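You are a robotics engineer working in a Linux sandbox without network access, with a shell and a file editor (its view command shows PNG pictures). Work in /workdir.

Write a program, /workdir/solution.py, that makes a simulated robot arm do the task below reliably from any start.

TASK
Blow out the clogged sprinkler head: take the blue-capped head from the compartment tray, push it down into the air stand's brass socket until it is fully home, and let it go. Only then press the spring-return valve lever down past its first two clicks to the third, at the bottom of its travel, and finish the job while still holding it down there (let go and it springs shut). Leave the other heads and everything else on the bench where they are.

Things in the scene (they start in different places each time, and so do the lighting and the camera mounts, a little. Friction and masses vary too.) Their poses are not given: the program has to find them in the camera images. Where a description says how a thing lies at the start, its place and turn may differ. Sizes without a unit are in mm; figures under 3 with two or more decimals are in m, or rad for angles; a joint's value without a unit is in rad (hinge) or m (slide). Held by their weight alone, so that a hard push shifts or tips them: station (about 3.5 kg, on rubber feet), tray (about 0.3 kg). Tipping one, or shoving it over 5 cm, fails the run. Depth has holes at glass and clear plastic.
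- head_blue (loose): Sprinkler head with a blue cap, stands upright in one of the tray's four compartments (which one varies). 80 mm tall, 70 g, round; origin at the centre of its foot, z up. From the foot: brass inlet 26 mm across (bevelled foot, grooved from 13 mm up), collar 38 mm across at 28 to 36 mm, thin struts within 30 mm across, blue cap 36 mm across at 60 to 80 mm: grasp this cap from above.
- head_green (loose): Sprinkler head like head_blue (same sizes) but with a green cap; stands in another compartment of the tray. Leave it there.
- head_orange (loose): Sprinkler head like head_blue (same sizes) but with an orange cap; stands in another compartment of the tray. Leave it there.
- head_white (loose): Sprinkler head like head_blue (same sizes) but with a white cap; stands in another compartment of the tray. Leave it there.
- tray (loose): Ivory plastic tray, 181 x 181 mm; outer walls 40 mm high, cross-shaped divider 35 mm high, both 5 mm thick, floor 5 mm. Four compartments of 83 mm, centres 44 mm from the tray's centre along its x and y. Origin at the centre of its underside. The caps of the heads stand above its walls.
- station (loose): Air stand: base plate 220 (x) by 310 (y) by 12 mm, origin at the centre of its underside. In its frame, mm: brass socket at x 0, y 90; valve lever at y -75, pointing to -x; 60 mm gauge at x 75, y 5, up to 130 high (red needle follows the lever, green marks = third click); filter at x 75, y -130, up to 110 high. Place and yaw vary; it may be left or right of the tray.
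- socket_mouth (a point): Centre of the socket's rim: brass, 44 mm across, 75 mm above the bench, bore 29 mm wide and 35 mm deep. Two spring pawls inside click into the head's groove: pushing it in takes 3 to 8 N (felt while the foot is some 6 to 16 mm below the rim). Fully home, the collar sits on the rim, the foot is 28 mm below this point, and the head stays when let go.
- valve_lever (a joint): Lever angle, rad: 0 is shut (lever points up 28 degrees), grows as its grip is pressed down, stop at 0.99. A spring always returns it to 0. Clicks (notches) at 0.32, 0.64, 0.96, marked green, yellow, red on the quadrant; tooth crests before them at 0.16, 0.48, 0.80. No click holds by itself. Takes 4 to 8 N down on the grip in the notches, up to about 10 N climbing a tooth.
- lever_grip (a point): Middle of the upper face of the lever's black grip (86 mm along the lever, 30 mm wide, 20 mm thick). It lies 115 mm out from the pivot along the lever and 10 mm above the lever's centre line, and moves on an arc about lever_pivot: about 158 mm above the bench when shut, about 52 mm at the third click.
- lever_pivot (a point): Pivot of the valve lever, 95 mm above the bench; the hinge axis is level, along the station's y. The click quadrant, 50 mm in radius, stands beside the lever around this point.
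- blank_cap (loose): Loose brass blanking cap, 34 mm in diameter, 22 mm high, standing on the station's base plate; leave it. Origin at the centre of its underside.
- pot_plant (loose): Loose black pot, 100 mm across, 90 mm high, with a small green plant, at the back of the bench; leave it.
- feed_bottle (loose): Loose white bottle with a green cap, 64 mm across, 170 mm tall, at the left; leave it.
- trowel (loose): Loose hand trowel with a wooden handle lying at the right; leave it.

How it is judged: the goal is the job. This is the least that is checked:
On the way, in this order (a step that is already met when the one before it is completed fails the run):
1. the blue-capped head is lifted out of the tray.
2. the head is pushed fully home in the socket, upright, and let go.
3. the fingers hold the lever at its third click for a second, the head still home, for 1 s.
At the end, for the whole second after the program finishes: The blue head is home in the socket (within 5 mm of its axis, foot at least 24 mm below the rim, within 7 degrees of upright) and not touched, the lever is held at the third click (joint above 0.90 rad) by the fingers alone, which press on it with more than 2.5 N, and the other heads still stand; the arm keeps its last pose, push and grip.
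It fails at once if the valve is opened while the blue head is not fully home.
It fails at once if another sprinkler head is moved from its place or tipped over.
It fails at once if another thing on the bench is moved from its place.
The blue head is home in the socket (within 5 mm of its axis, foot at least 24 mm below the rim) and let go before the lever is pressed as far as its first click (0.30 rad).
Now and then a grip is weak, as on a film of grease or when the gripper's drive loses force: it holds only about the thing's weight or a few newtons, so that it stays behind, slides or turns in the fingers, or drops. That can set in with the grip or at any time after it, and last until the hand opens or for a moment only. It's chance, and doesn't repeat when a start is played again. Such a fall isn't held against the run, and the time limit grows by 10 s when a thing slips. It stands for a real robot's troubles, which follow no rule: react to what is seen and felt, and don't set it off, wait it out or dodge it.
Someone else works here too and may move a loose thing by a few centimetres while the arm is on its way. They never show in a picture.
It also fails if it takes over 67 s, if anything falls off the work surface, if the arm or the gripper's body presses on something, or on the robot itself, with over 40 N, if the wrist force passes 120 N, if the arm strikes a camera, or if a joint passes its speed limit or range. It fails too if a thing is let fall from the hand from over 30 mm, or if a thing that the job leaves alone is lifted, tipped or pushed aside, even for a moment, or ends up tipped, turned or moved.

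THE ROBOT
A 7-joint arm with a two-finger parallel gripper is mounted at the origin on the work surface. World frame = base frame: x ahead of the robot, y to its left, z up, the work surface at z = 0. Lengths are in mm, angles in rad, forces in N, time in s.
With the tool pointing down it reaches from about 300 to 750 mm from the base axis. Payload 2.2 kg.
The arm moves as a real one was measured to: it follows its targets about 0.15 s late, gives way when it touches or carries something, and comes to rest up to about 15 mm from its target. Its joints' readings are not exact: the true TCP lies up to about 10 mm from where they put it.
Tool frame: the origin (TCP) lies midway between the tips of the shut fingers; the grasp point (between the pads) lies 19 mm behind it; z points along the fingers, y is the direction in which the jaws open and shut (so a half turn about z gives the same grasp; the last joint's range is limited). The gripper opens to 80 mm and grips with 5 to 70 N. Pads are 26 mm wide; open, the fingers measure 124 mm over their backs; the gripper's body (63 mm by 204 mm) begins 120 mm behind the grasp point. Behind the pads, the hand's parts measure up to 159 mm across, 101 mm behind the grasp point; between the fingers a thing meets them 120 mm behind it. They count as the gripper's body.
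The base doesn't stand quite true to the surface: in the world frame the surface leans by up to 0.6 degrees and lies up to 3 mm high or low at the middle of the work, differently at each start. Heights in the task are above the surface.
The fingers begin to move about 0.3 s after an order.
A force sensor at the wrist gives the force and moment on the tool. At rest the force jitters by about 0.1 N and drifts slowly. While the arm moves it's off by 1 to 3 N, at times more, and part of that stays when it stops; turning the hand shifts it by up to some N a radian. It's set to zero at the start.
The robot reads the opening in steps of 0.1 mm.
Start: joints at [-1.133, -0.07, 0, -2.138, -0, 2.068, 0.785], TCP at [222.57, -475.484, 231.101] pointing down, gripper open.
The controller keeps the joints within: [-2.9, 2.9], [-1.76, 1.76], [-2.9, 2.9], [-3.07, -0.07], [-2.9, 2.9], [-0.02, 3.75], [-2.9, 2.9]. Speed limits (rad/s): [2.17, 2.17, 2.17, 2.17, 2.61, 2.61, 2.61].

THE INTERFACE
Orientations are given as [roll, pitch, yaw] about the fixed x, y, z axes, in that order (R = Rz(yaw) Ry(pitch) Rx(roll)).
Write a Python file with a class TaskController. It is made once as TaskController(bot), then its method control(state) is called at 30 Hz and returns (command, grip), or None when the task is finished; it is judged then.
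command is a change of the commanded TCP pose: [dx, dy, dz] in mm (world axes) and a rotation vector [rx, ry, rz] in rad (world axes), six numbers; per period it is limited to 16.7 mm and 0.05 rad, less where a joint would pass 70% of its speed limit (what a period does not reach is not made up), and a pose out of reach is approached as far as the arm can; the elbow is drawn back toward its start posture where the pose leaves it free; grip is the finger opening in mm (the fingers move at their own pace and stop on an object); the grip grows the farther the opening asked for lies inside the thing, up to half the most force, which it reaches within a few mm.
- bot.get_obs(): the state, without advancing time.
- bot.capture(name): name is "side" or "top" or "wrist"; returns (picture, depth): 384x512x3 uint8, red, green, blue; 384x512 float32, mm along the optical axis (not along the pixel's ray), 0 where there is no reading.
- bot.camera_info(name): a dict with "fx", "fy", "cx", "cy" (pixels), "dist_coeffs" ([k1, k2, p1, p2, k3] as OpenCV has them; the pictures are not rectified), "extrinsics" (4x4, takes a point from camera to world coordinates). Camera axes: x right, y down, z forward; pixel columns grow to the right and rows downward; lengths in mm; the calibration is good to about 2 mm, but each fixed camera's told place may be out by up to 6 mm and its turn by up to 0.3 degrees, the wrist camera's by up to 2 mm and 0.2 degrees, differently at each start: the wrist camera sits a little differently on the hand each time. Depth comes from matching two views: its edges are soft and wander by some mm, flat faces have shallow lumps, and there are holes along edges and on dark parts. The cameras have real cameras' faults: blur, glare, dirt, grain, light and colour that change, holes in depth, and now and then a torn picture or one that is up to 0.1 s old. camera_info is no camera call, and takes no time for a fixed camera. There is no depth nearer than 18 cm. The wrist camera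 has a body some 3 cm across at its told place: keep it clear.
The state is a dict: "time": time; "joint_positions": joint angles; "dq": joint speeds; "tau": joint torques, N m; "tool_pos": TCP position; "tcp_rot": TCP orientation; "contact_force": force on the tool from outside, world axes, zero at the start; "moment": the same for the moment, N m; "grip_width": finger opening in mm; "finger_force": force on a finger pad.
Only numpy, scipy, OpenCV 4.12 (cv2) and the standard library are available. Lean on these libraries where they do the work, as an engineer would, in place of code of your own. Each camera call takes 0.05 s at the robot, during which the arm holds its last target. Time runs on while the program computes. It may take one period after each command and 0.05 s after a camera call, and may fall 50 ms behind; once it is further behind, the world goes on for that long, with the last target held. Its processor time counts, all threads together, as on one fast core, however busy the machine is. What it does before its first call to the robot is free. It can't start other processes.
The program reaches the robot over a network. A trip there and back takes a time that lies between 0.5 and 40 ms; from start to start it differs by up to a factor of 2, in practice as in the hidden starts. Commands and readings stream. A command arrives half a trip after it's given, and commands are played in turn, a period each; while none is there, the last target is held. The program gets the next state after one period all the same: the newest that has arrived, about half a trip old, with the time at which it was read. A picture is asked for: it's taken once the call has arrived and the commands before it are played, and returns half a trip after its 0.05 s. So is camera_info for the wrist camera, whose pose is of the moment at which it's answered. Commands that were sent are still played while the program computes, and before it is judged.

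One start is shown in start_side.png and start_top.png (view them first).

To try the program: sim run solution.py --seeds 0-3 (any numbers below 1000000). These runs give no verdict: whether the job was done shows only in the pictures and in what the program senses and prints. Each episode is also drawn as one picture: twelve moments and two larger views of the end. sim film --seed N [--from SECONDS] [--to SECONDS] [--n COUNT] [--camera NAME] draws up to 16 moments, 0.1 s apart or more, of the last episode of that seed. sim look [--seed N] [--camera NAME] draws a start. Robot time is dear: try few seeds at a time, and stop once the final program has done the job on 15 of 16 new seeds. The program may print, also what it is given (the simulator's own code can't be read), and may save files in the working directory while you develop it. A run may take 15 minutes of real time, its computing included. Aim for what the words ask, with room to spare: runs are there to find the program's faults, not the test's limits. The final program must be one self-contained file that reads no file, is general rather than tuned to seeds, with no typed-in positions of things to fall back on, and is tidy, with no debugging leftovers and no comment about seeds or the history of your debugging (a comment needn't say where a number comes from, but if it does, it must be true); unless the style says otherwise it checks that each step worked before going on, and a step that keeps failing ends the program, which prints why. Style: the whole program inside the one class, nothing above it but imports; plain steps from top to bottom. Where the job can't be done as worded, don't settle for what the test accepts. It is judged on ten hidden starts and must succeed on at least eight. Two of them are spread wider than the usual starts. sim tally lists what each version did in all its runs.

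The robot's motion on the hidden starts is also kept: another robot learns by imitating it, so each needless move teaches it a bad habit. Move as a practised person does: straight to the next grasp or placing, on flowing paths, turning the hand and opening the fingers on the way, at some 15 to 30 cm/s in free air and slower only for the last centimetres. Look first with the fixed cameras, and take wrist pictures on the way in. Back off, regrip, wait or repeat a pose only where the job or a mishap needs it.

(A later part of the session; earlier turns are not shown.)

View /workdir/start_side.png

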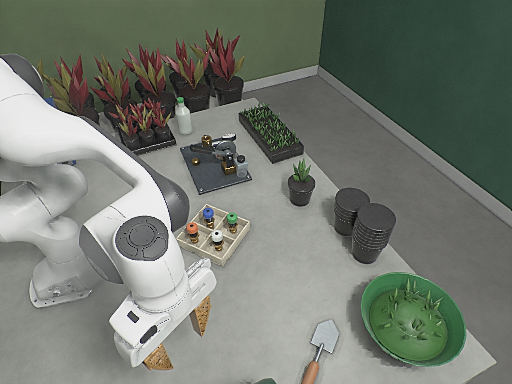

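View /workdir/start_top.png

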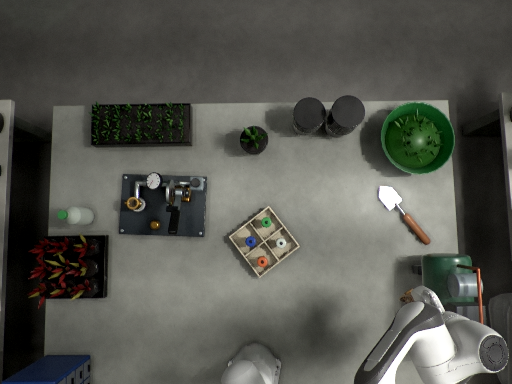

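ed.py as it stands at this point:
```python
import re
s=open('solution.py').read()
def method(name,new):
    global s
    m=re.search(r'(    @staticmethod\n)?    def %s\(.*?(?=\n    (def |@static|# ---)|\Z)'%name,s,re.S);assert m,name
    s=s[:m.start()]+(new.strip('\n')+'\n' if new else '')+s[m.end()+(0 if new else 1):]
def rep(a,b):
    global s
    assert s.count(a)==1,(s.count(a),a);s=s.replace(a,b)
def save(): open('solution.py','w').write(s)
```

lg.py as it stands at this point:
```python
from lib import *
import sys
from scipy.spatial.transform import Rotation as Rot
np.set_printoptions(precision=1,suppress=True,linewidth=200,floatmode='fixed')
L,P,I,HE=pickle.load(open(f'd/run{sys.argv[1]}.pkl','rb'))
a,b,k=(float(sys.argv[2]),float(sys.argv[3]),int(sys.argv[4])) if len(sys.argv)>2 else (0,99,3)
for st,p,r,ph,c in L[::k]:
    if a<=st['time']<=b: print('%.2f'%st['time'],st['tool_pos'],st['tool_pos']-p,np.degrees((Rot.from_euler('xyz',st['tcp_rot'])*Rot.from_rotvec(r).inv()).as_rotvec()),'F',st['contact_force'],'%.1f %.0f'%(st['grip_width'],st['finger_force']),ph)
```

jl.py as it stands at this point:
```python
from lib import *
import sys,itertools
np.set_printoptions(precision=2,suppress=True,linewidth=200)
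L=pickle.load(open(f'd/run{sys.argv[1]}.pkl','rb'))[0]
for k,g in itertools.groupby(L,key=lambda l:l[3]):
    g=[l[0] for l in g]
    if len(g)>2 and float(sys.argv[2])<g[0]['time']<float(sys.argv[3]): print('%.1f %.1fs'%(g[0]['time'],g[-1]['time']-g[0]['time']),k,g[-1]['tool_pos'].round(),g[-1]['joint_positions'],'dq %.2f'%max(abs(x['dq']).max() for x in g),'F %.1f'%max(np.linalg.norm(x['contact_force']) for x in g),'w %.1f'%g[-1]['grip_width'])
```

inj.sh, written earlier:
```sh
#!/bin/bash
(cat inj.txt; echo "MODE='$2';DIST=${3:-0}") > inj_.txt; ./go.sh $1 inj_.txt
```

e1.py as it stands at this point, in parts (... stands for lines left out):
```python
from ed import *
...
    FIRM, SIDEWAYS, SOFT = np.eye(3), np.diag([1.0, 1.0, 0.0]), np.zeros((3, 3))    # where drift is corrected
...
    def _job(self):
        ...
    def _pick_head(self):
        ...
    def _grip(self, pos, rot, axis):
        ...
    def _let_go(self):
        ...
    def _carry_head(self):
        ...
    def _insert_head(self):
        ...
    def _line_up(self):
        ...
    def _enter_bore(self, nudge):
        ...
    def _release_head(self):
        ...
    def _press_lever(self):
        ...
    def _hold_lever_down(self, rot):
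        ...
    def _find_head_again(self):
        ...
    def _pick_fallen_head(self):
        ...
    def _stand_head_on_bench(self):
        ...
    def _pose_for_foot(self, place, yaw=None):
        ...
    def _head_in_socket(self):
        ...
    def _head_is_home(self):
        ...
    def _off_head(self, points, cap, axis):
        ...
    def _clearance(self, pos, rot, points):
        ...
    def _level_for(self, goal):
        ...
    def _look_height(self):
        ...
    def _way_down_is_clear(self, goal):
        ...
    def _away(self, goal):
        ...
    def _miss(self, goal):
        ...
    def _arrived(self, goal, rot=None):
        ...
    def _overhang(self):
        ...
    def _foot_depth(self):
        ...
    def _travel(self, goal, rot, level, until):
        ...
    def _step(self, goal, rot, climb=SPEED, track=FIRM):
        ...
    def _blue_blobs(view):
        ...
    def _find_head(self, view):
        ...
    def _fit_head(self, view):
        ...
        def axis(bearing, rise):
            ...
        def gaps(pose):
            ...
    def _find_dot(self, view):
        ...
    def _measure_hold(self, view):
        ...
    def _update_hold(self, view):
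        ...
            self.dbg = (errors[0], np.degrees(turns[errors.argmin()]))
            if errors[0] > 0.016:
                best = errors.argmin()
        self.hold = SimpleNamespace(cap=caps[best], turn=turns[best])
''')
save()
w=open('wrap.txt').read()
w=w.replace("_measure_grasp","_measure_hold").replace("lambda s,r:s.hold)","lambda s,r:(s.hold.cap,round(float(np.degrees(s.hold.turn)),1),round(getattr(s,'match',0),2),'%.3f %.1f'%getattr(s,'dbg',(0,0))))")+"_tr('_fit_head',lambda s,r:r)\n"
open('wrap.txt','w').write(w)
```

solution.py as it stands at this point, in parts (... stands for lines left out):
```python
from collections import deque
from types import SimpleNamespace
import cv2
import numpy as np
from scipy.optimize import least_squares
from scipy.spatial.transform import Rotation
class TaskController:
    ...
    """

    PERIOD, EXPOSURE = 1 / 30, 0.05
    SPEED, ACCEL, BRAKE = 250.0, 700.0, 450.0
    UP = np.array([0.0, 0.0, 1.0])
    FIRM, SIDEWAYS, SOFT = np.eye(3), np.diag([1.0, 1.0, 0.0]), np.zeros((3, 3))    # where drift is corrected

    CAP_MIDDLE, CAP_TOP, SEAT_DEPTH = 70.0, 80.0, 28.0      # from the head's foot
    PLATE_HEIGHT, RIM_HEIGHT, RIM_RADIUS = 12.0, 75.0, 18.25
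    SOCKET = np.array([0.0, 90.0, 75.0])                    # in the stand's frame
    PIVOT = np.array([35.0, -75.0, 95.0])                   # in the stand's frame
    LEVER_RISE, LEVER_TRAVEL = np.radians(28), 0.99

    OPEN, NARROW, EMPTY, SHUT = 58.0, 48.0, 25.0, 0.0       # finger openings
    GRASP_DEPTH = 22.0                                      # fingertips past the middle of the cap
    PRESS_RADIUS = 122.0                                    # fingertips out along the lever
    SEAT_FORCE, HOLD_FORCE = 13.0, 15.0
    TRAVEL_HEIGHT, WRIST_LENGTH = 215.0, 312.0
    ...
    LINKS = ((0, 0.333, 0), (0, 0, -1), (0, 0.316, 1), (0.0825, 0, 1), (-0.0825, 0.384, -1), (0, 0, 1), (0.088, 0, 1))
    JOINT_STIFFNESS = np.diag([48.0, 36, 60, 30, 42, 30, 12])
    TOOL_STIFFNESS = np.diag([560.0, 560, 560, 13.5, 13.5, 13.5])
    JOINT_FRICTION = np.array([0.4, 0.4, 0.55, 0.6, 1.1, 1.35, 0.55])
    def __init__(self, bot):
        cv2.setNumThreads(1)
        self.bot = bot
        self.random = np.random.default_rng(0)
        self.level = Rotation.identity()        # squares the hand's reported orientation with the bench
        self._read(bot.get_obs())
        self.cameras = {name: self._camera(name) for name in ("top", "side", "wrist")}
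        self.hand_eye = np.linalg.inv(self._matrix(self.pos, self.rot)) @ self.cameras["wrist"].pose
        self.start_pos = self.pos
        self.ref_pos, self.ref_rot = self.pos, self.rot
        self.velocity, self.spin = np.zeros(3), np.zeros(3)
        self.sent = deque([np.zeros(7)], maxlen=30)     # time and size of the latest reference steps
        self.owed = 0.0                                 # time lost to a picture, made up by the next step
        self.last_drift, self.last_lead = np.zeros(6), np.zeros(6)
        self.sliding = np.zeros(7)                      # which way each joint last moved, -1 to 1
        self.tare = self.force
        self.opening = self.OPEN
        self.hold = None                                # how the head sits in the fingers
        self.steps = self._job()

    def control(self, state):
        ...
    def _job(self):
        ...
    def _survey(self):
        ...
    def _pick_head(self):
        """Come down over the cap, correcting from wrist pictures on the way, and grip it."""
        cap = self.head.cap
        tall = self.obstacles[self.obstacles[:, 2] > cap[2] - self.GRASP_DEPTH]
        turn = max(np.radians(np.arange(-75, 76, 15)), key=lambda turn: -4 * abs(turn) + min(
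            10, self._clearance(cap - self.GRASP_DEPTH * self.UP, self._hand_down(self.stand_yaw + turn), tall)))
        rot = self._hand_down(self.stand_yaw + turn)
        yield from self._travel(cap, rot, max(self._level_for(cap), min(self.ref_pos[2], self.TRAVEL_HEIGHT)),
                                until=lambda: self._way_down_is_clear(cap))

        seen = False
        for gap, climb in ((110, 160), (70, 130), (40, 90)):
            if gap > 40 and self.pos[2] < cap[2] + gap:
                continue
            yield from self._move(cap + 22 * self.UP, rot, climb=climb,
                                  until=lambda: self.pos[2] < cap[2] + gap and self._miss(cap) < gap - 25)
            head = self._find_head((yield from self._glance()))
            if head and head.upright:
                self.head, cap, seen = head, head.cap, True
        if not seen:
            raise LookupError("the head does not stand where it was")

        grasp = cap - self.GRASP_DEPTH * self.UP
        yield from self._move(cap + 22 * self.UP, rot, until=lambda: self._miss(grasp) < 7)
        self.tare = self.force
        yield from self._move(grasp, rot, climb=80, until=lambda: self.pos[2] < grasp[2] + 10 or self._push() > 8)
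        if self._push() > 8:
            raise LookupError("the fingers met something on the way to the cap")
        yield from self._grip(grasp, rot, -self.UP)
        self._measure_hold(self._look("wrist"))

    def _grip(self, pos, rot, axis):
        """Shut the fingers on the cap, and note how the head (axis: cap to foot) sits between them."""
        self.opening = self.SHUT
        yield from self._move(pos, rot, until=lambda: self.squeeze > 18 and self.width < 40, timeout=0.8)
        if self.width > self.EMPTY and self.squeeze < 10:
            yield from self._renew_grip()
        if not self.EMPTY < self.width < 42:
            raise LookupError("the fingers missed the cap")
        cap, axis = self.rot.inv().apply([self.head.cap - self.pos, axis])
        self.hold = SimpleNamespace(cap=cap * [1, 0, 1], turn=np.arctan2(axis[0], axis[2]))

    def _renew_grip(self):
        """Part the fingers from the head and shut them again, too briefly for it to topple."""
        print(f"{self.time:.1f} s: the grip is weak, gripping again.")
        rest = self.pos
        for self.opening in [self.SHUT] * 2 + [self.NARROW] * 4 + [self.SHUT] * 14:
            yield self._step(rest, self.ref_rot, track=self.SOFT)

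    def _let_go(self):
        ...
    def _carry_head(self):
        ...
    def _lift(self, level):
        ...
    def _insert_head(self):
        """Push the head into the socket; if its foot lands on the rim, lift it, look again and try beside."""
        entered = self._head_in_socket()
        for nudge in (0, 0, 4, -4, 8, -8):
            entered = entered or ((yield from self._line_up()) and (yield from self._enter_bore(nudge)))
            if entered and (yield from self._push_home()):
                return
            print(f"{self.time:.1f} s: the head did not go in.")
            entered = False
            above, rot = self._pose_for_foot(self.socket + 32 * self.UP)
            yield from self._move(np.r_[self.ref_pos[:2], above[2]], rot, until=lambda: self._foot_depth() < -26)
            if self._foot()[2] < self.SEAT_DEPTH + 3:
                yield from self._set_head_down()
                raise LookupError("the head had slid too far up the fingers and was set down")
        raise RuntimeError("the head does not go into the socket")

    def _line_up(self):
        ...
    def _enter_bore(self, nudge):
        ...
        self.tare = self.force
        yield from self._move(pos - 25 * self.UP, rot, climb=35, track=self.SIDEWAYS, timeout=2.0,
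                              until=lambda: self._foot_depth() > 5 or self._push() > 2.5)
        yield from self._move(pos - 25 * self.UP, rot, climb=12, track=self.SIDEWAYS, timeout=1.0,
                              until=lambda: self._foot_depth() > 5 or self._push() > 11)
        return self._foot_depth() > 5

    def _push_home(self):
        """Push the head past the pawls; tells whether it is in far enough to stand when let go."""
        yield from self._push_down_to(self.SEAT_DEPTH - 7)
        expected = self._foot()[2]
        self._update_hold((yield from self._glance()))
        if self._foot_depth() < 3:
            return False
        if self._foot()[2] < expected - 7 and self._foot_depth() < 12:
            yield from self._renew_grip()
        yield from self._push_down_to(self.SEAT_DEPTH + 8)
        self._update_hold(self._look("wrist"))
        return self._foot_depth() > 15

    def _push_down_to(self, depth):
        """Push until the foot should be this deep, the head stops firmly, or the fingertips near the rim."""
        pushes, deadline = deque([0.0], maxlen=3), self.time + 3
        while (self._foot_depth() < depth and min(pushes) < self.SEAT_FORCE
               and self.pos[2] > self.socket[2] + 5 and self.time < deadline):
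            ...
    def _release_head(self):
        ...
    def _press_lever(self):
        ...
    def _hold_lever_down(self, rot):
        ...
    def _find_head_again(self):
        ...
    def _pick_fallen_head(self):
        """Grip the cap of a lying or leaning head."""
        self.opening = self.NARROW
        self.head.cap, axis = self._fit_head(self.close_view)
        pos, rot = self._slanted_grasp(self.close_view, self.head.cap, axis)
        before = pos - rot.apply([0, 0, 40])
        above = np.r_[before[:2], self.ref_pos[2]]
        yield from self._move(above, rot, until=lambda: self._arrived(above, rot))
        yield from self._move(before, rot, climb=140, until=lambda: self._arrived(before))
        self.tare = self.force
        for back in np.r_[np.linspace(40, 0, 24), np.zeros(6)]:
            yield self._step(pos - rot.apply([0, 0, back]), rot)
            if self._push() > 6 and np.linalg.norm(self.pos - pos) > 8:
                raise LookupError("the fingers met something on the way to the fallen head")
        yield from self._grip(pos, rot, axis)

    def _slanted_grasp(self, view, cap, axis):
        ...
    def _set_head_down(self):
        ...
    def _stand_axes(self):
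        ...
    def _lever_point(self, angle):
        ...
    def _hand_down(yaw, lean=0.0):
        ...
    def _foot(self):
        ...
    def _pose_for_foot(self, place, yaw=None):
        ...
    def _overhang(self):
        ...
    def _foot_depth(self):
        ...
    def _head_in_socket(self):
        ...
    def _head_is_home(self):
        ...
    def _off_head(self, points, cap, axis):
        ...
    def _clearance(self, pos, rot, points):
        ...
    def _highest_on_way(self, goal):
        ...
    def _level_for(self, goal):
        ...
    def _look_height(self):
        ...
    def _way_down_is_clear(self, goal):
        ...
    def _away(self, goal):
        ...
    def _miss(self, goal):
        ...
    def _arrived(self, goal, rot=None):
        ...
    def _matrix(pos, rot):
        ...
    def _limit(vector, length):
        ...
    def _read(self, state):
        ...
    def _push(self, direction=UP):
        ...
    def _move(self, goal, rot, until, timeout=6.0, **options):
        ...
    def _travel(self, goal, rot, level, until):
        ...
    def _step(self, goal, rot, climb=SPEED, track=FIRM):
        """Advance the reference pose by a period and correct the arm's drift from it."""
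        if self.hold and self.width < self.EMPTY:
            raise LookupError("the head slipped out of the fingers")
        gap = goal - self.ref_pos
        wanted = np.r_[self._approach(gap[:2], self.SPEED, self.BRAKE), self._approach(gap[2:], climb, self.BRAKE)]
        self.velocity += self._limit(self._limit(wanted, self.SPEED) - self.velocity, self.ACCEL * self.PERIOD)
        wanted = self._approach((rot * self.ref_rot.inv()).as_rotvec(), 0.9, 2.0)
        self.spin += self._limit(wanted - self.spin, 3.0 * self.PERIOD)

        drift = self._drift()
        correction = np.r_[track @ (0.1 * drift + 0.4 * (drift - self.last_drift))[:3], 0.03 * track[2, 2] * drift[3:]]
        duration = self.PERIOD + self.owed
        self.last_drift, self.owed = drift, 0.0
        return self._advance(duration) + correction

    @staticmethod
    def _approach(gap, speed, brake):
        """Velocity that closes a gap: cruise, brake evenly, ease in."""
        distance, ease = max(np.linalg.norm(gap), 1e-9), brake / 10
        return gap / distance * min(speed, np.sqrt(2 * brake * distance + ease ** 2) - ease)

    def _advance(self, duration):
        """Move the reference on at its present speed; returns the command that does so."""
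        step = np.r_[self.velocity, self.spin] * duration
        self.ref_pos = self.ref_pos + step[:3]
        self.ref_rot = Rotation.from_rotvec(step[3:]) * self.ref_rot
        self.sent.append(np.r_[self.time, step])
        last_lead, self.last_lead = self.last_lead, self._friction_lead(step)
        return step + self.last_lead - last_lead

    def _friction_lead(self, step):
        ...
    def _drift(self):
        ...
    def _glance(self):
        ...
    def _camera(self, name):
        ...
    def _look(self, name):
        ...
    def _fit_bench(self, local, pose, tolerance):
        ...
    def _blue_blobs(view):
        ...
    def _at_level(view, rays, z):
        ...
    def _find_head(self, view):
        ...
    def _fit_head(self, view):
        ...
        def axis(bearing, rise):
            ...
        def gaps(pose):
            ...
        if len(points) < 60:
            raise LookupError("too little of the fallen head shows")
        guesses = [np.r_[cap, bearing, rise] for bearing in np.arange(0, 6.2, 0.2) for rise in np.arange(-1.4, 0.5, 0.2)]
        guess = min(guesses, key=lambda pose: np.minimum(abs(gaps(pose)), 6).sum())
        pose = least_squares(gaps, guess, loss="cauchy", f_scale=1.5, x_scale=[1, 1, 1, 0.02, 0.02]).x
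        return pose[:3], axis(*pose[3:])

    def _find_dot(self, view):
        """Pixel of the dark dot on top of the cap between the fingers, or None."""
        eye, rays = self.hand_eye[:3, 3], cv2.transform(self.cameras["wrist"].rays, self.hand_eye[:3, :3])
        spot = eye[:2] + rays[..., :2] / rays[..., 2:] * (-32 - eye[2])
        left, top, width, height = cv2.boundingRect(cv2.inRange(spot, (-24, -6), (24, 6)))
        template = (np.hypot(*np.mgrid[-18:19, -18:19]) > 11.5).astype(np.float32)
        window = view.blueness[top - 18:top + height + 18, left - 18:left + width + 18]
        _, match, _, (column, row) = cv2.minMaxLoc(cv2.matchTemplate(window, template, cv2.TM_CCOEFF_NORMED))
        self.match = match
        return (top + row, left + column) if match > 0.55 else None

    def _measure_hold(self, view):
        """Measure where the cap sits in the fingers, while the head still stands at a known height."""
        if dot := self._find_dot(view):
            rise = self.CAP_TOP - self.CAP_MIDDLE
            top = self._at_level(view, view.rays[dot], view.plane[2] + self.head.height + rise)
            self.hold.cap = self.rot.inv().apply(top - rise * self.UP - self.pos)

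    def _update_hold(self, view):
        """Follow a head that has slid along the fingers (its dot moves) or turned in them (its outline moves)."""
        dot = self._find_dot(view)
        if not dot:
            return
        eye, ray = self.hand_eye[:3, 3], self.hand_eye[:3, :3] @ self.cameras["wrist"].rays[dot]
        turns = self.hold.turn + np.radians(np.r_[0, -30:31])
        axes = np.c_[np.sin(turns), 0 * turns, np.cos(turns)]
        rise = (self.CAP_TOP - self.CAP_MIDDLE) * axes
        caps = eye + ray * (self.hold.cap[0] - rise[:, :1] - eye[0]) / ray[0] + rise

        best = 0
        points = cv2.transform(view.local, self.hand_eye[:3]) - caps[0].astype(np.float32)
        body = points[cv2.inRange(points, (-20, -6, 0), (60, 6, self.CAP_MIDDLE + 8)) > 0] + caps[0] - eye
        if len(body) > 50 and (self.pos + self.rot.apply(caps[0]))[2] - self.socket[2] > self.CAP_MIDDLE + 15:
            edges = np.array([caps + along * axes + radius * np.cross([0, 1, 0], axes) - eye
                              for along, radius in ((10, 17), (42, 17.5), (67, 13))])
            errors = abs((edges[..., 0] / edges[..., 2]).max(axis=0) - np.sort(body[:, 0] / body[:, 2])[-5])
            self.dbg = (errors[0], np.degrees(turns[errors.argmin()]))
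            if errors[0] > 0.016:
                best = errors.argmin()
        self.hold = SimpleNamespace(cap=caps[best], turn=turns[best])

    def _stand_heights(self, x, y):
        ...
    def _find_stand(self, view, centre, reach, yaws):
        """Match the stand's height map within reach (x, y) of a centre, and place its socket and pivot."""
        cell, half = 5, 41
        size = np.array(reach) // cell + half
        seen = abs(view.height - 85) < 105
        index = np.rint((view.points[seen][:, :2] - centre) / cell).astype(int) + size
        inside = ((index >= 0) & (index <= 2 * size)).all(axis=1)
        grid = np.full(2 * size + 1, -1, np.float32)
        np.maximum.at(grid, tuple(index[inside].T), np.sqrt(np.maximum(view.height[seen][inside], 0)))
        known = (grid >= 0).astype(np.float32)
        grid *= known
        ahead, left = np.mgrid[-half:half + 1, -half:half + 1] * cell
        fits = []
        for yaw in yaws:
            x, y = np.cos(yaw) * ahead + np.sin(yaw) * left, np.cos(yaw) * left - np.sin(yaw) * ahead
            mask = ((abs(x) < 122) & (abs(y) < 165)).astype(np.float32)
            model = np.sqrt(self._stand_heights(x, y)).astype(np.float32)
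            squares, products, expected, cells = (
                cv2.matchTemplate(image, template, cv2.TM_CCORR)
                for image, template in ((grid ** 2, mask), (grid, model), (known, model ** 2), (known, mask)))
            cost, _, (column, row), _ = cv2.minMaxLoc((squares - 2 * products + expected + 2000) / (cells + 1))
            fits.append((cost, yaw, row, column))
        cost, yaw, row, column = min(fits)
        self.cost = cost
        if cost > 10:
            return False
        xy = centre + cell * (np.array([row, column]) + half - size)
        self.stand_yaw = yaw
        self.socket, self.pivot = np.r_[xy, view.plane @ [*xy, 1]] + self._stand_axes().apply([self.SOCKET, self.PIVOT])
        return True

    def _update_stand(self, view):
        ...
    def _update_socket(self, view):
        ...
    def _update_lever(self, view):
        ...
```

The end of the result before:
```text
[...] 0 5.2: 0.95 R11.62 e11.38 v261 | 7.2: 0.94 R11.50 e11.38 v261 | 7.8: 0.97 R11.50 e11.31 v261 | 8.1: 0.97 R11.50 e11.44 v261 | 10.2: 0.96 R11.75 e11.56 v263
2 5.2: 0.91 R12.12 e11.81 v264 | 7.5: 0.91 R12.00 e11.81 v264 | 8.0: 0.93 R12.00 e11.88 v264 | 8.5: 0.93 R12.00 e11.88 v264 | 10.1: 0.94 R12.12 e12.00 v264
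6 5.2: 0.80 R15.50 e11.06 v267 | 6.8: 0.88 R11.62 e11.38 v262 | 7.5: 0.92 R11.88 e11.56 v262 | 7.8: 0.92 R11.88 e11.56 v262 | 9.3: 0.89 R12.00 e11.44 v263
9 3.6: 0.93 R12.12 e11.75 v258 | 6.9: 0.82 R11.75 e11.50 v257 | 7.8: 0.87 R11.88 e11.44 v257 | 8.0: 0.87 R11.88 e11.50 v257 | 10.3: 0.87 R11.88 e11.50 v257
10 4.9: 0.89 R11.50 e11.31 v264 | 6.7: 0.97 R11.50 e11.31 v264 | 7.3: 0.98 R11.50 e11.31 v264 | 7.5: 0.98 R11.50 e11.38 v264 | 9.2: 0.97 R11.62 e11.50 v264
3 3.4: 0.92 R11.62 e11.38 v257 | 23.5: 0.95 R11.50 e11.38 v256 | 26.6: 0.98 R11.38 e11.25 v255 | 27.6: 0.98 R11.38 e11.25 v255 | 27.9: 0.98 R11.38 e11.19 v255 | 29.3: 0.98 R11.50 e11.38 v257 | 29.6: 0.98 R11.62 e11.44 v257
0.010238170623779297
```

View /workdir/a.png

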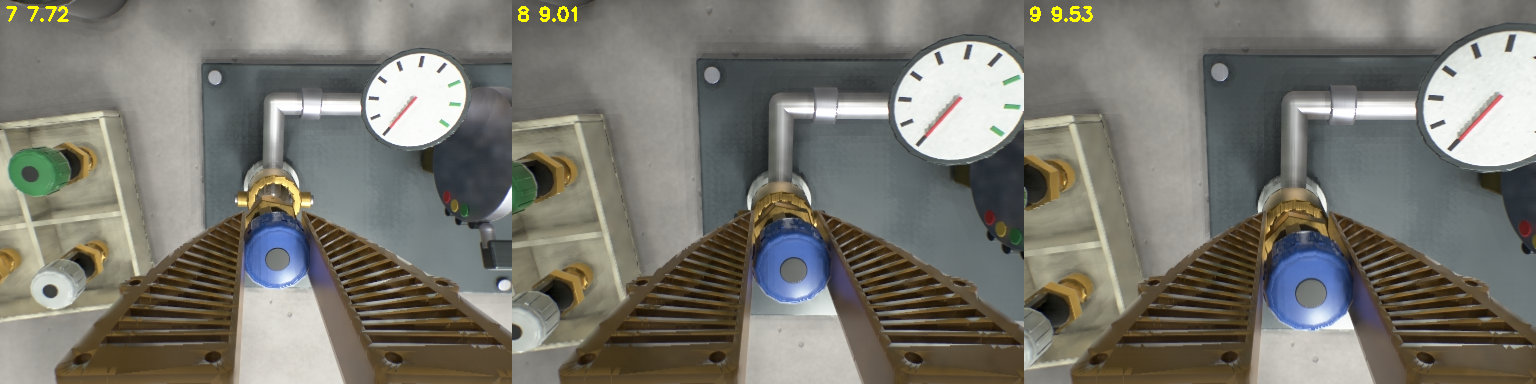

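```bash
cd /workdir; cat > e5.py <<'E'
from ed import *
method('_push_home','''
    def _push_home(self):
        """Push the head past the pawls; tells whether it is in far enough to stand when let go."""
        yield from self._push_down_to(self.SEAT_DEPTH - 9)
        slid = self._update_slide((yield from self._glance()))
        if self._foot_depth() < 4.5:
            return False
        if slid:
            yield from self._renew_grip()
        yield from self._push_down_to(self.SEAT_DEPTH + 8)
        self._update_slide(self._look("wrist"))
        return self._foot_depth() > 16
''')
method('_find_dot','''
    def _find_dot(self, view):
        """Pixel and radius of the dark dot on top of the cap between the fingers, or None."""
        eye, rays = self.hand_eye[:3, 3], cv2.transform(self.cameras["wrist"].rays, self.hand_eye[:3, :3])
        spot = eye[:2] + rays[..., :2] / rays[..., 2:] * (-32 - eye[2])
        left, top, width, height = cv2.boundingRect(cv2.inRange(spot, (-30, -6), (24, 6)))
        template = (np.hypot(*np.mgrid[-18:19, -18:19]) > 11.5).astype(np.float32)
        window = view.blueness[top - 18:top + height + 18, left - 18:left + width + 18]
        _, match, _, (column, row) = cv2.minMaxLoc(cv2.matchTemplate(window, template, cv2.TM_CCOEFF_NORMED))
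        if match < 0.55:
            return None
        spokes = cv2.warpPolar(view.blueness, (80, 48), (left + column, top + row), 20, cv2.INTER_LINEAR)
        edges = (np.diff(cv2.GaussianBlur(spokes, (9, 3), 0))[:, 28:72].argmax(axis=1) + 28.5) / 4
        return SimpleNamespace(pixel=(top + row, left + column), radius=np.median(edges + np.roll(edges, 24)) / 2)
''')
rep("turn=np.arctan2(axis[0], axis[2]))","turn=np.arctan2(axis[0], axis[2]), dot=None)")
rep("view.rays[dot]","view.rays[dot.pixel]")
rep('.rays[dot]','.rays[dot.pixel]')
rep("self.hold.cap = self.rot.inv().apply(top - rise * self.UP - self.pos)","self.hold.cap, self.hold.dot = self.rot.inv().apply(top - rise * self.UP - self.pos), dot")
rep('''turn=turns[best])
''','''turn=turns[best], dot=dot)

    def _update_slide(self, view):
        """Tell from the growth of the dot whether a push has driven the head up the fingers, and follow it."""
        dot = self._find_dot(view)
        if not (dot and self.hold.dot):
            return False
        slide = (self.hold.cap[2] - self.hand_eye[2, 3]) * (1 - self.hold.dot.radius / dot.radius)
        if slide > 5:
            self.hold.cap, self.hold.dot = self.hold.cap - [0, 0, slide], dot
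        return slide > 5
''')
rep("            self.dbg = (errors[0], np.degrees(turns[errors.argmin()]))\n","")
rep("        self.cost = cost\n","")
save()
w=open('wrap.txt').read()
w=w.replace(",round(getattr(s,'match',0),2),'%.3f %.1f'%getattr(s,'dbg',(0,0))","")+"_tr('_update_slide',lambda s,r:(bool(r),s.hold.cap,round(s._foot_depth(),1)))\n"
open('wrap.txt','w').write(w)
E
python3 e5.py; ./inj.sh 4 push 34.8| grep -v -e _socket -e _stand; python3 lg.py 4 8.6 11.5 2
```

```text
seed 4: ran (21.42 s, 0.37 s of it while the program computed)
  peaks (forces smoothed over 0.04 s; joint_speed as a share of its limit): {'wrist_N': 34.22, 'joint_speed': 0.64}
  printed:
    0.11 _find_head (([645.91, 157.11,  74.21]), 74.2, True)
    3.59 _find_head (([656.87, 151.31,  78.72]), 75.3, True)
    3.81 _find_head (([655.11, 150.12,  79.91]), 75.2, True)
    4.03 _find_head (([654.72, 150.36,  79.96]), 75.2, True)
    5.24 _measure_hold ((cap=([ -0.79,  -0.52, -23.94]), turn=(3.912214280484408e-05), dot=(pixel=(260, 277), radius=(11.375))), ([ -1.81,   0.14, -23.64]))
    6.89 _update_hold (([ -0.79,  -0.53, -23.58]), 0.0)
    7.48 _update_hold (([ -0.79,  -0.53, -23.58]), 0.0)
    7.77 _update_hold (([ -0.79,  -0.53, -23.58]), 0.0)
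    9.08 _update_slide (True, ([ -0.79,  -0.53, -35.16]), (11.7))
    9.1 s: the grip is weak, gripping again.
    9.9 s: the head slipped out of the fingers.
    11.67 _find_head (([ 660.84, -169.  ,   69.11]), 63.4, False)
    12.35 _find_head (([ 661.36, -169.42,   68.76]), 62.9, False)
    12.35 _fit_head (([ 661.46, -169.99,   65.96]), ([-0.84,  0.53,  0.04]))
    17.2 s: the fingers missed the cap.
    18.82 _find_head (([ 645.57, -170.62,   48.07]), 35.9, False)
    19.94 _find_head (([ 644.49, -174.93,   41.65]), 35.3, False)
    20.02 _find_head (([ 644.5 , -175.12,   41.81]), 35.6, False)
    20.02 _fit_head (([ 646.87, -174.18,   36.16]), ([-0.94, -0.34, -0.01]))
    Gave up: the head has fallen where the fingers cannot reach it.
    KEY 463.37 [ 605.09 -163.8   163.73] [ 1.58 -1.09 -0.08]
seed 4 drawn, picture: /workdir/pics/film_36_4.png
1 run
8.60 [ 593.7 -119.9  119.8] [ 0.2 -1.5  9.5] [-0.5 -1.1 -0.0] F [ 0.2 -0.6  3.2] 33.8 9 _insert_head:185/_push_home:224/_push_down_to:239
8.67 [ 594.4 -120.2  119.5] [ 0.8 -1.8 11.8] [-0.5 -1.2 -0.0] F [0.7 0.1 4.5] 34.6 3 _insert_head:185/_push_home:224/_push_down_to:239
8.73 [ 595.0 -120.3  118.8] [ 1.4 -1.9 13.8] [-0.5 -1.3 -0.0] F [ 0.7 -0.5  4.6] 34.8 2 _insert_head:185/_push_home:224/_push_down_to:239
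8.80 [ 595.2 -120.4  117.1] [ 1.6 -2.0 14.8] [-0.5 -1.4 -0.0] F [ 1.1 -0.2  4.6] 34.8 2 _insert_head:185/_push_home:224/_push_down_to:239
8.87 [ 595.0 -120.4  114.4] [ 1.4 -2.0 14.7] [-0.5 -1.4 -0.0] F [ 0.6 -0.2  4.3] 34.9 2 _insert_head:185/_push_home:224/_push_down_to:239
8.93 [ 594.7 -120.4  111.0] [ 1.1 -1.9 14.0] [-0.5 -1.3 -0.0] F [1.1 0.3 3.7] 34.9 2 _insert_head:185/_push_home:224/_push_down_to:239
9.00 [ 594.7 -120.2  107.5] [ 1.1 -1.8 14.2] [-0.5 -1.3 -0.0] F [1.0 0.6 3.8] 34.9 2 _insert_head:185/_push_home:225/_glance:565
9.12 [ 595.1 -119.6  102.4] [ 1.2 -0.9  9.9] [-0.5 -1.3  0.0] F [ 1.0 -0.0  4.5] 34.9 2 _insert_head:185/_push_home:229/_renew_grip:153
9.18 [ 595.1 -119.5   99.7] [ 0.7 -0.4  4.4] [-0.5 -1.3  0.1] F [0.3 0.9 3.5] 34.9 2 _insert_head:185/_push_home:229/_renew_grip:153
9.25 [ 594.8 -119.5   97.6] [ 0.1 -0.1 -0.9] [-0.5 -1.2  0.1] F [1.4 0.4 2.1] 34.8 1 _insert_head:185/_push_home:229/_renew_grip:153
9.32 [ 594.9 -119.5   97.2] [ 0.0  0.1 -3.5] [-0.5 -1.2  0.1] F [-0.3  0.9  0.9] 34.8 1 _insert_head:185/_push_home:229/_renew_grip:153
9.38 [ 596.4 -119.9   99.0] [ 1.5 -0.2 -3.1] [-0.5 -1.3  0.1] F [-0.0 -0.1 -0.7] 34.8 1 _insert_head:185/_push_home:229/_renew_grip:153
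9.45 [ 597.8 -120.3  101.5] [ 2.8 -0.6 -1.5] [-0.5 -1.3  0.0] F [ 0.4 -0.0 -0.4] 34.8 1 _insert_head:185/_push_home:229/_renew_grip:153
9.52 [ 599.0 -120.8  103.8] [ 4.1 -1.1  0.4] [-0.5 -1.3  0.0] F [ 1.0 -0.5  0.3] 38.2 0 _insert_head:185/_push_home:229/_renew_grip:153
9.58 [ 600.1 -121.2  105.5] [ 5.1 -1.5  1.9] [-0.5 -1.3 -0.0] F [ 0.8 -0.4  0.7] 44.1 0 _insert_head:185/_push_home:229/_renew_grip:153
9.65 [ 600.4 -121.4  106.3] [ 5.4 -1.7  2.6] [-0.5 -1.3 -0.0] F [ 0.7 -0.5  0.4] 43.6 0 _insert_head:185/_push_home:229/_renew_grip:153
9.72 [ 600.3 -121.4  106.4] [ 5.3 -1.7  2.6] [-0.5 -1.3 -0.0] F [ 0.5 -0.3  0.2] 38.6 0 _insert_head:185/_push_home:229/_renew_grip:153
9.78 [ 600.1 -121.3  106.3] [ 5.2 -1.6  4.7] [-0.5 -1.2 -0.0] F [ 0.5 -0.4  0.1] 32.3 0 _insert_head:185/_push_home:230/_push_down_to:239
9.85 [ 600.1 -121.3  106.3] [ 5.1 -1.6  7.3] [-0.5 -1.2 -0.0] F [ 0.6 -0.5 -0.1] 25.7 0 _insert_head:185/_push_home:230/_push_down_to:239
9.92 [ 599.9 -121.3  106.2] [ 4.1 -1.3  7.7] [-0.5 -1.2 -0.0] F [ 0.9 -0.5  0.4] 19.0 0 _find_head_again:292/_let_go:160
9.98 [ 598.7 -121.2  105.0] [ 1.2 -0.6  4.1] [-0.5 -1.1 -0.0] F [ 0.6 -1.0  0.9] 12.3 0 _find_head_again:292/_let_go:160
10.05 [ 597.2 -121.0  102.7] [-1.5 -0.1 -0.5] [-0.5 -0.8 -0.0] F [-0.8 -0.2 -0.5] 5.7 0 _find_head_again:292/_let_go:160
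10.12 [ 597.0 -121.1  101.6] [-2.4  0.1 -3.0] [-0.4 -0.7 -0.1] F [-0.0 -0.1 -1.1] 1.4 0 _find_head_again:292/_let_go:160
10.18 [ 598.8 -121.6  103.0] [-0.9 -0.4 -2.5] [-0.5 -0.9 -0.1] F [ 0.1  0.1 -0.3] 0.5 0 _find_head_again:292/_let_go:160
10.25 [ 601.5 -122.3  105.9] [ 1.6 -1.0 -0.1] [-0.5 -1.2 -0.1] F [0.8 0.3 0.1] 3.9 0 _find_head_again:292/_let_go:160
10.32 [ 603.3 -122.8  108.3] [ 3.3 -1.5  2.2] [-0.5 -1.3 -0.1] F [ 0.7 -0.3 -0.1] 9.7 0 _find_head_again:292/_let_go:160
10.38 [ 604.1 -123.1  109.7] [ 4.0 -1.7  3.5] [-0.6 -1.3 -0.1] F [ 0.7 -0.2  0.3] 16.1 0 _find_head_again:292/_let_go:160
10.45 [ 604.1 -123.1  110.0] [ 4.0 -1.7  3.7] [-0.5 -1.3 -0.1] F [ 0.3 -0.3  0.2] 22.8 0 _find_head_again:292/_let_go:160
10.52 [ 603.9 -123.1  110.0] [ 3.8 -1.7  3.6] [-0.5 -1.2 -0.1] F [ 0.2 -0.2 -0.1] 29.5 0 _find_head_again:292/_let_go:160
10.58 [ 603.7 -123.0  109.9] [ 3.7 -1.7  3.6] [-0.5 -1.2 -0.1] F [ 0.4 -0.3 -0.1] 36.2 0 _find_head_again:292/_let_go:160
10.65 [ 603.7 -123.0  109.9] [ 3.7 -1.7  3.6] [-0.5 -1.2 -0.1] F [ 0.2 -0.3  0.0] 42.8 0 _find_head_again:292/_let_go:160
10.72 [ 603.7 -123.0  109.9] [ 3.7 -1.7  1.3] [-0.5 -1.2 -0.1] F [ 0.2 -0.3  0.1] 49.4 0 _find_head_again:295
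10.78 [ 603.7 -123.1  109.9] [ 3.6 -1.7 -4.2] [-0.5 -1.2 -0.1] F [ 0.3 -0.3 -0.0] 55.4 0 _find_head_again:295
10.85 [ 603.7 -123.1  110.0] [  3.6  -1.7 -12.7] [-0.5 -1.2 -0.1] F [ 0.2 -0.0 -0.3] 57.3 0 _find_head_again:295
10.92 [ 604.1 -123.0  110.9] [  4.0  -1.7 -23.4] [-0.5 -1.2 -0.1] F [ 0.2 -0.0 -1.1] 57.8 0 _find_head_again:295
10.98 [ 604.7 -122.8  114.4] [  4.7  -1.5 -31.1] [-0.5 -1.2 -0.1] F [ 0.8  0.3 -1.5] 58.0 0 _find_head_again:295
11.05 [ 605.6 -122.5  121.9] [  5.5  -1.1 -33.3] [-0.5 -1.2 -0.0] F [ 0.1  0.8 -1.1] 58.0 0 _find_head_again:295
11.12 [ 606.1 -121.9  133.4] [  6.1  -0.6 -29.8] [-0.5 -1.2 -0.0] F [ 0.2 -0.4 -0.2] 58.0 0 _find_head_again:295
11.18 [ 605.7 -121.4  146.9] [  5.6  -0.1 -22.9] [-0.4 -1.2  0.0] F [ 0.6 -1.3 -0.1] 58.0 0 _find_head_again:295
11.25 [ 603.9 -120.9  159.4] [  3.8   0.5 -15.6] [-0.4 -1.3  0.0] F [ 0.6 -0.2  0.7] 58.0 0 _find_head_again:295
11.32 [ 601.4 -120.3  169.0] [ 1.3  1.1 -9.9] [-0.4 -1.3  0.0] F [-0.1 -0.2  0.6] 58.0 0 _find_head_again:295
11.38 [ 599.3 -119.8  175.2] [-0.7  1.5 -6.4] [-0.4 -1.2  0.0] F [-0.7  0.4  1.0] 58.0 0 _find_head_again:295
11.45 [ 598.2 -119.6  178.3] [-1.9  1.8 -5.1] [-0.3 -1.2  0.0] F [0.5 0.3 0.6] 58.0 0 _find_head_again:295
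```

```bash
cd /workdir; python3 jl.py 4 12 18; cat > e6.py <<'E'
from ed import *
method('_push_home','''
    def _push_home(self):
        """Push the head past the pawls; tells whether it is in far enough to stand when let go."""
        yield from self._push_down_to(self.SEAT_DEPTH - 9)
        slid = self._update_slide((yield from self._glance()))
        if slid and self._foot_depth() < self.PAWL_DEPTH:
            if self._push() > 1.5:          # the grip is still good enough to lift the head out again
                return False
            yield from self._renew_grip()
        yield from self._push_down_to(self.SEAT_DEPTH + 8)
        self._update_slide(self._look("wrist"))
        return self._foot_depth() > self.PAWL_DEPTH
''')
rep("    CAP_MIDDLE, CAP_TOP, SEAT_DEPTH = 70.0, 80.0, 28.0      # from the head's foot\n","    CAP_MIDDLE, CAP_TOP = 70.0, 80.0                        # above the head's foot\n    PAWL_DEPTH, SEAT_DEPTH = 16.0, 28.0                     # foot below the rim: past the pawls, home\n")
rep("[self.SHUT] * 2 + [self.NARROW] * 4 + [self.SHUT] * 14","[self.OPEN] * 3 + [self.SHUT] * 14")
rep("self._foot()[2] < self.SEAT_DEPTH + 3:","self.hold.cap[2] < -self.GRASP_DEPTH - 6:")
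rep("had slid too far up the fingers and was set down","slid up the fingers and was set down for a new grip")
rep("return self._advance(duration) + correction","return self._advance(duration, free=track.any()) + correction")
rep("def _advance(self, duration):","def _advance(self, duration, free=True):")
rep('''        last_lead, self.last_lead = self.last_lead, self._friction_lead(step)
        return step + self.last_lead - last_lead
''','''        lead = self._friction_lead(step) if free else self.last_lead
        command, self.last_lead = step + lead - self.last_lead, lead
        return command
''')
rep('''        yield from self._move(before, rot, climb=140, until=lambda: self._arrived(before))
        self.tare = self.force
''','''        self.tare = self.force
        yield from self._move(before, rot, climb=110, until=lambda: self._arrived(before) or self._push() > 7)
''')
rep('''            yield self._step(pos - rot.apply([0, 0, back]), rot)
            if self._push() > 6 and np.linalg.norm(self.pos - pos) > 8:
                raise LookupError("the fingers met something on the way to the fallen head")
''','''            if np.linalg.norm(self.force - self.tare) > 7 and np.linalg.norm(self.pos - pos) > 8:
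                raise LookupError("the fingers met something on the way to the fallen head")
            yield self._step(pos - rot.apply([0, 0, back]), rot)
''')
save()
E
python3 e6.py; ./inj.sh 4 push 34.8| grep -v -e _socket -e _stand; ./inj.sh 6 push 35.3| grep -v -e _socket -e _stand; python3 lg.py 6 8.6 11.3 2
```

```text
12.3 1.3s _pick_fallen_head:327 [ 637. -162.  166.] [-0.22  0.11 -0.02 -2.41  0.11  3.12  1.05] dq 1.32 F 2.0 w 48.0
13.6 1.7s _pick_fallen_head:328 [ 647. -165.   88.] [-0.34  0.35  0.1  -2.42  0.05  3.47  1.11] dq 0.56 F 36.8 w 48.0
15.4 1.0s _pick_fallen_head:331 [ 662. -170.   62.] [-0.28  0.44  0.04 -2.34  0.05  3.44  1.12] dq 0.26 F 2.3 w 48.0
16.4 0.8s _pick_fallen_head:334/_grip:140 [ 666. -170.   60.] [-0.27  0.45  0.03 -2.33  0.05  3.44  1.14] dq 0.13 F 7.0 w 5.7
17.2 0.8s _find_head_again:292/_let_go:160 [ 672. -162.   63.] [-0.25  0.45  0.03 -2.32  0.05  3.44  1.15] dq 0.09 F 3.6 w 42.7
seed 4: ran (28.27 s, 0.16 s of it while the program computed)
  peaks (forces smoothed over 0.04 s; joint_speed as a share of its limit): {'wrist_N': 19.34, 'joint_speed': 0.46}
  printed:
    0.10 _find_head (([645.84, 157.04,  74.71]), 74.8, True)
    3.53 _find_head (([657.15, 151.48,  78.76]), 75.3, True)
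    3.78 _find_head (([658.54, 151.86,  79.9 ]), 75.2, True)
    3.97 _find_head (([654.69, 150.22,  80.02]), 75.2, True)
    5.22 _measure_hold ((cap=([ -0.59,  -0.49, -23.31]), turn=(-0.0005081315612362752), dot=(pixel=(259, 277), radius=(11.3125))), ([ -1.59,   0.2 , -23.06]))
    6.90 _update_hold (([ -0.59,  -0.49, -22.9 ]), -0.0)
    7.49 _update_hold (([ -0.59,  -0.49, -22.9 ]), -0.0)
    7.78 _update_hold (([ -0.59,  -0.49, -22.9 ]), -0.0)
    9.12 _update_slide (True, ([ -0.59,  -0.49, -37.62]), (8.8))
    9.1 s: the head did not go in.
    15.5 s: the head slid up the fingers and was set down for a new grip.
    15.51 _find_head (([387.81, -89.55,  76.23]), 70.3, True)
    16.09 _find_head (([386.93, -89.66,  76.05]), 70.1, True)
    17.38 _measure_hold ((cap=([ -0.16,  -0.51, -22.69]), turn=(0.0003457945094066878), dot=(pixel=(258, 277), radius=(11.1875))), ([ -0.53,   0.42, -22.8 ]))
    18.70 _update_hold (([ -0.16,  -0.4 , -21.53]), 0.0)
    19.22 _update_hold (([ -0.16,  -0.4 , -21.53]), 0.0)
    19.63 _update_hold (([ -0.16,  -0.4 , -21.53]), 0.0)
    20.88 _update_slide (False, ([ -0.16,  -0.4 , -21.53]), (27.3))
    21.27 _update_slide (False, ([ -0.16,  -0.4 , -21.53]), (29.3))
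    22.32 _find_head (([ 592.91, -117.76,  123.18]), 117.5, True)
    23.71 _update_lever (True, ([ 595.54, -288.75,  101.32]), ([ 484.98, -265.26,   56.26]))
    Done: the head is home and the lever is held at its stop.
    KEY 463.37 [ 481.57 -263.13   53.58] [-7.94  4.05 16.1 ]
seed 4 drawn, picture: /workdir/pics/film_37_4.png
1 run
seed 6: ran (29.72 s, 0.16 s of it while the program computed)
  peaks (forces smoothed over 0.04 s; joint_speed as a share of its limit): {'wrist_N': 21.91, 'joint_speed': 0.35}
  printed:
    0.10 _find_head (([454.59, 257.06,  75.77]), 74.2, True)
    3.63 _find_head (([465.05, 255.22,  83.36]), 75.2, True)
    3.85 _find_head (([464.07, 255.19,  83.29]), 75.2, True)
    4.07 _find_head (([463.95, 255.7 ,  83.19]), 75.2, True)
    5.32 _measure_hold ((cap=([ -0.78,   0.47, -23.82]), turn=(0.004194489575721198), dot=(pixel=(260, 279), radius=(11.25))), ([ -1.61,   0.65, -23.54]))
    7.04 _update_hold (([ -0.78,  -0.06, -23.52]), 0.2)
    7.62 _update_hold (([ -0.78,   0.42, -23.52]), 0.2)
    7.84 _update_hold (([ -0.78,   0.42, -23.52]), 0.2)
    9.09 _update_slide (True, ([ -0.78,   0.42, -38.69]), (8.5))
    9.1 s: the head did not go in.
    16.9 s: the head slid up the fingers and was set down for a new grip.
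    16.95 _find_head (([464.27, 104.55,  78.05]), 70.1, True)
    17.53 _find_head (([464.1 , 104.89,  78.08]), 70.1, True)
    18.82 _measure_hold ((cap=([  0.22,  -0.02, -22.45]), turn=(0.0009156012771037882), dot=(pixel=(257, 278), radius=(11.1875))), ([ -0.71,   0.16, -22.4 ]))
    19.93 _update_hold (([  0.22,   0.01, -22.34]), 0.1)
    20.46 _update_hold (([  0.22,   0.01, -22.34]), 0.1)
    20.88 _update_hold (([  0.22,   0.49, -22.34]), 0.1)
    22.23 _update_slide (False, ([  0.22,   0.49, -22.34]), (25.8))
    22.61 _update_slide (False, ([  0.22,   0.49, -22.34]), (28.3))
    23.67 _find_head (([457.71, -51.51, 126.47]), 117.6, True)
    25.05 _update_lever (True, ([ 486.15, -221.03,  102.63]), ([ 373.4 , -213.14,   57.57]))
    Done: the head is home and the lever is held at its stop.
    KEY 501.09 [ 370.58 -212.4    52.9 ] [-10.78  -0.22  16.86]
seed 6 drawn, picture: /workdir/pics/film_38_6.png
1 run
8.64 [458.6 -52.1 121.8] [-0.3 -1.6  7.7] [-0.2 -0.9  0.2] F [-1.5 -0.2  5.2] 32.6 35 _insert_head:186/_push_home:225/_push_down_to:240
8.71 [459.8 -52.0 121.4] [ 0.9 -1.5 10.0] [-0.2 -1.0  0.1] F [-0.6 -0.2  4.5] 34.6 3 _insert_head:186/_push_home:225/_push_down_to:240
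8.78 [460.5 -51.8 120.7] [ 1.7 -1.4 11.9] [-0.2 -1.2  0.1] F [-0.2 -0.1  3.6] 35.2 1 _insert_head:186/_push_home:225/_push_down_to:240
8.84 [460.3 -51.5 118.6] [ 1.5 -1.1 12.4] [-0.1 -1.2  0.1] F [-0.4 -0.1  2.5] 35.3 1 _insert_head:186/_push_home:225/_push_down_to:240
8.91 [459.6 -51.3 115.1] [ 0.8 -0.8 11.7] [-0.1 -1.1  0.1] F [-0.9 -0.2  1.8] 35.3 1 _insert_head:186/_push_home:225/_push_down_to:240
8.97 [459.0 -51.2 111.4] [ 0.2 -0.7 10.6] [-0.1 -1.1  0.1] F [-0.7  0.2  1.2] 35.3 1 _insert_head:186/_push_home:225/_push_down_to:240
9.04 [458.9 -51.2 107.9] [ 0.0 -0.7 10.4] [-0.1 -1.0  0.1] F [-0.4  0.1  1.6] 35.3 1 _insert_head:191
9.16 [459.3 -50.9 102.7] [ 0.4 -0.5  4.0] [-0.1 -1.0  0.1] F [-0.7  0.1  1.8] 35.3 1 _insert_head:191
9.22 [459.5 -50.9 100.6] [ 0.7 -0.4 -2.5] [-0.0 -1.0  0.1] F [-0.4 -0.3  1.3] 35.3 1 _insert_head:191
9.29 [459.3 -50.9  99.7] [  0.4  -0.4 -10.8] [-0.0 -0.9  0.0] F [-0.5 -0.1  0.6] 35.3 1 _insert_head:191
9.36 [460.4 -50.7 100.6] [  1.5  -0.3 -18.8] [-0.1 -1.0  0.1] F [-0.7 -0.5 -1.6] 35.3 1 _insert_head:191
9.43 [462.1 -50.3 103.7] [  3.3   0.2 -23.1] [-0.1 -1.0  0.2] F [-0.9 -0.5 -2.1] 35.3 1 _insert_head:191
9.49 [464.2 -49.3 109.7] [  5.4   1.1 -23.0] [-0.1 -0.9  0.3] F [-0.4  0.1 -1.7] 35.3 1 _insert_head:191
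9.56 [465.9 -48.1 117.7] [  7.0   2.4 -19.5] [-0.1 -0.9  0.5] F [ 0.1 -0.2 -1.0] 35.3 1 _insert_head:191
9.62 [465.8 -47.3 126.1] [  7.0   3.1 -14.5] [-0.1 -0.8  0.6] F [-0.2  0.2 -0.1] 35.3 1 _insert_head:191
9.69 [464.0 -47.5 133.4] [ 5.2  2.9 -9.5] [-0.1 -0.8  0.6] F [-0.9 -0.1 -0.6] 35.3 1 _insert_head:191
9.76 [461.6 -48.6 139.4] [ 2.8  1.8 -5.0] [-0.2 -0.7  0.4] F [-1.0 -0.2  0.4] 35.3 1 _insert_head:191
9.82 [459.9 -49.9 143.9] [ 0.9 -1.5 -3.0] [-0.2 -0.7 -0.3] F [-1.0 -0.4  0.5] 35.3 1 _insert_head:193/_set_head_down:379/_travel:509
9.89 [458.9 -50.7 146.6] [-0.3 -6.9 -4.4] [-0.3 -0.7 -1.7] F [-1.1 -0.1  0.0] 35.3 1 _insert_head:193/_set_head_down:379/_travel:509
9.96 [458.6 -50.3 147.8] [ -1.1 -13.9  -8.8] [-0.3 -0.7 -3.7] F [-1.3 -0.9 -0.6] 35.3 1 _insert_head:193/_set_head_down:379/_travel:509
10.03 [458.6 -47.7 148.4] [ -1.7 -21.4 -15.0] [-0.4 -0.7 -5.8] F [-0.7 -1.3 -0.9] 35.3 1 _insert_head:193/_set_head_down:379/_travel:509
10.09 [458.9 -42.5 149.9] [ -2.2 -29.4 -21.0] [-0.4 -0.7 -6.9] F [-1.4 -0.9 -0.7] 35.3 1 _insert_head:193/_set_head_down:379/_travel:509
10.16 [459.7 -34.8 153.9] [ -2.3 -36.9 -23.7] [-0.5 -0.7 -7.0] F [-0.2 -1.1 -1.2] 35.3 1 _insert_head:193/_set_head_down:379/_travel:509
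10.22 [461.2 -24.7 161.0] [ -1.8 -42.5 -22.4] [-0.6 -0.8 -6.5] F [-1.2 -1.7 -0.2] 35.3 1 _insert_head:193/_set_head_down:379/_travel:509
10.29 [462.8 -11.9 170.0] [ -1.2 -45.3 -18.2] [-0.5 -0.9 -5.8] F [-0.2 -1.6 -0.5] 35.3 1 _insert_head:193/_set_head_down:379/_travel:509
10.36 [463.7   3.2 179.2] [ -1.1 -44.2 -12.5] [-0.4 -1.1 -4.9] F [-1.2 -0.4 -0.2] 35.3 1 _insert_head:193/_set_head_down:379/_travel:509
10.43 [463.7  20.0 186.8] [ -1.8 -39.8  -7.4] [-0.3 -1.2 -3.9] F [-1.2 -0.3 -0.5] 35.3 1 _insert_head:193/_set_head_down:379/_travel:509
10.49 [462.9  36.7 191.8] [ -3.3 -33.9  -4.0] [-0.3 -1.3 -2.8] F [-1.4  1.9  0.2] 35.3 1 _insert_head:193/_set_head_down:379/_travel:509
10.56 [462.0  51.1 194.4] [ -4.7 -28.6  -2.4] [-0.4 -1.3 -1.9] F [-0.6  0.8  0.4] 35.3 1 _insert_head:193/_set_head_down:379/_travel:509
10.62 [461.4  62.3 195.6] [ -5.7 -25.0  -1.7] [-0.5 -1.3 -1.2] F [-0.9  0.2 -0.4] 35.3 1 _insert_head:193/_set_head_down:379/_travel:509
10.69 [461.5  70.8 196.5] [ -6.0 -22.7  -1.0] [-0.5 -1.3 -0.7] F [-1.4 -0.7 -0.8] 35.3 1 _insert_head:193/_set_head_down:379/_travel:509
10.76 [462.7  77.8 197.3] [ -5.1 -20.5  -0.3] [-0.5 -1.4 -0.4] F [-1.5 -1.1 -0.8] 35.3 1 _insert_head:193/_set_head_down:379/_travel:509
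10.82 [464.6  84.4 198.0] [ -3.4 -17.3   0.3] [-0.5 -1.3 -0.2] F [-0.8 -0.6 -0.7] 35.3 1 _insert_head:193/_set_head_down:379/_travel:509
10.89 [466.4  91.0 198.2] [ -1.8 -13.2   0.5] [-0.5 -1.3 -0.0] F [-0.8 -0.4  0.4] 35.3 1 _insert_head:193/_set_head_down:379/_travel:509
10.96 [467.7  97.0 197.8] [-0.6 -8.8  0.1] [-0.5 -1.1  0.1] F [-1.0 -0.0  0.2] 35.3 1 _insert_head:193/_set_head_down:379/_travel:509
11.03 [468.2 101.7 197.0] [-0.1 -5.1  0.1] [-0.5 -1.0  0.1] F [-1.4  0.8  0.2] 35.3 1 _insert_head:193/_set_head_down:380
11.09 [468.3 104.6 196.3] [-0.1 -3.0  3.2] [-0.5 -0.8  0.1] F [-1.0  0.4 -0.4] 35.3 1 _insert_head:193/_set_head_down:380
11.16 [468.3 105.8 195.7] [-0.2 -2.1  9.5] [-0.5 -0.7  0.1] F [-0.1  0.1 -0.0] 35.3 1 _insert_head:193/_set_head_down:380
11.22 [467.7 106.1 194.5] [-0.7 -1.7 17.0] [-0.6 -0.6  0.1] F [-0.2 -0.3  0.7] 35.3 1 _insert_head:193/_set_head_down:380
11.29 [466.3 106.2 191.0] [-2.2 -1.5 22.2] [-0.6 -0.4  0.1] F [-1.2 -0.6  1.2] 35.3 1 _insert_head:193/_set_head_down:380
```

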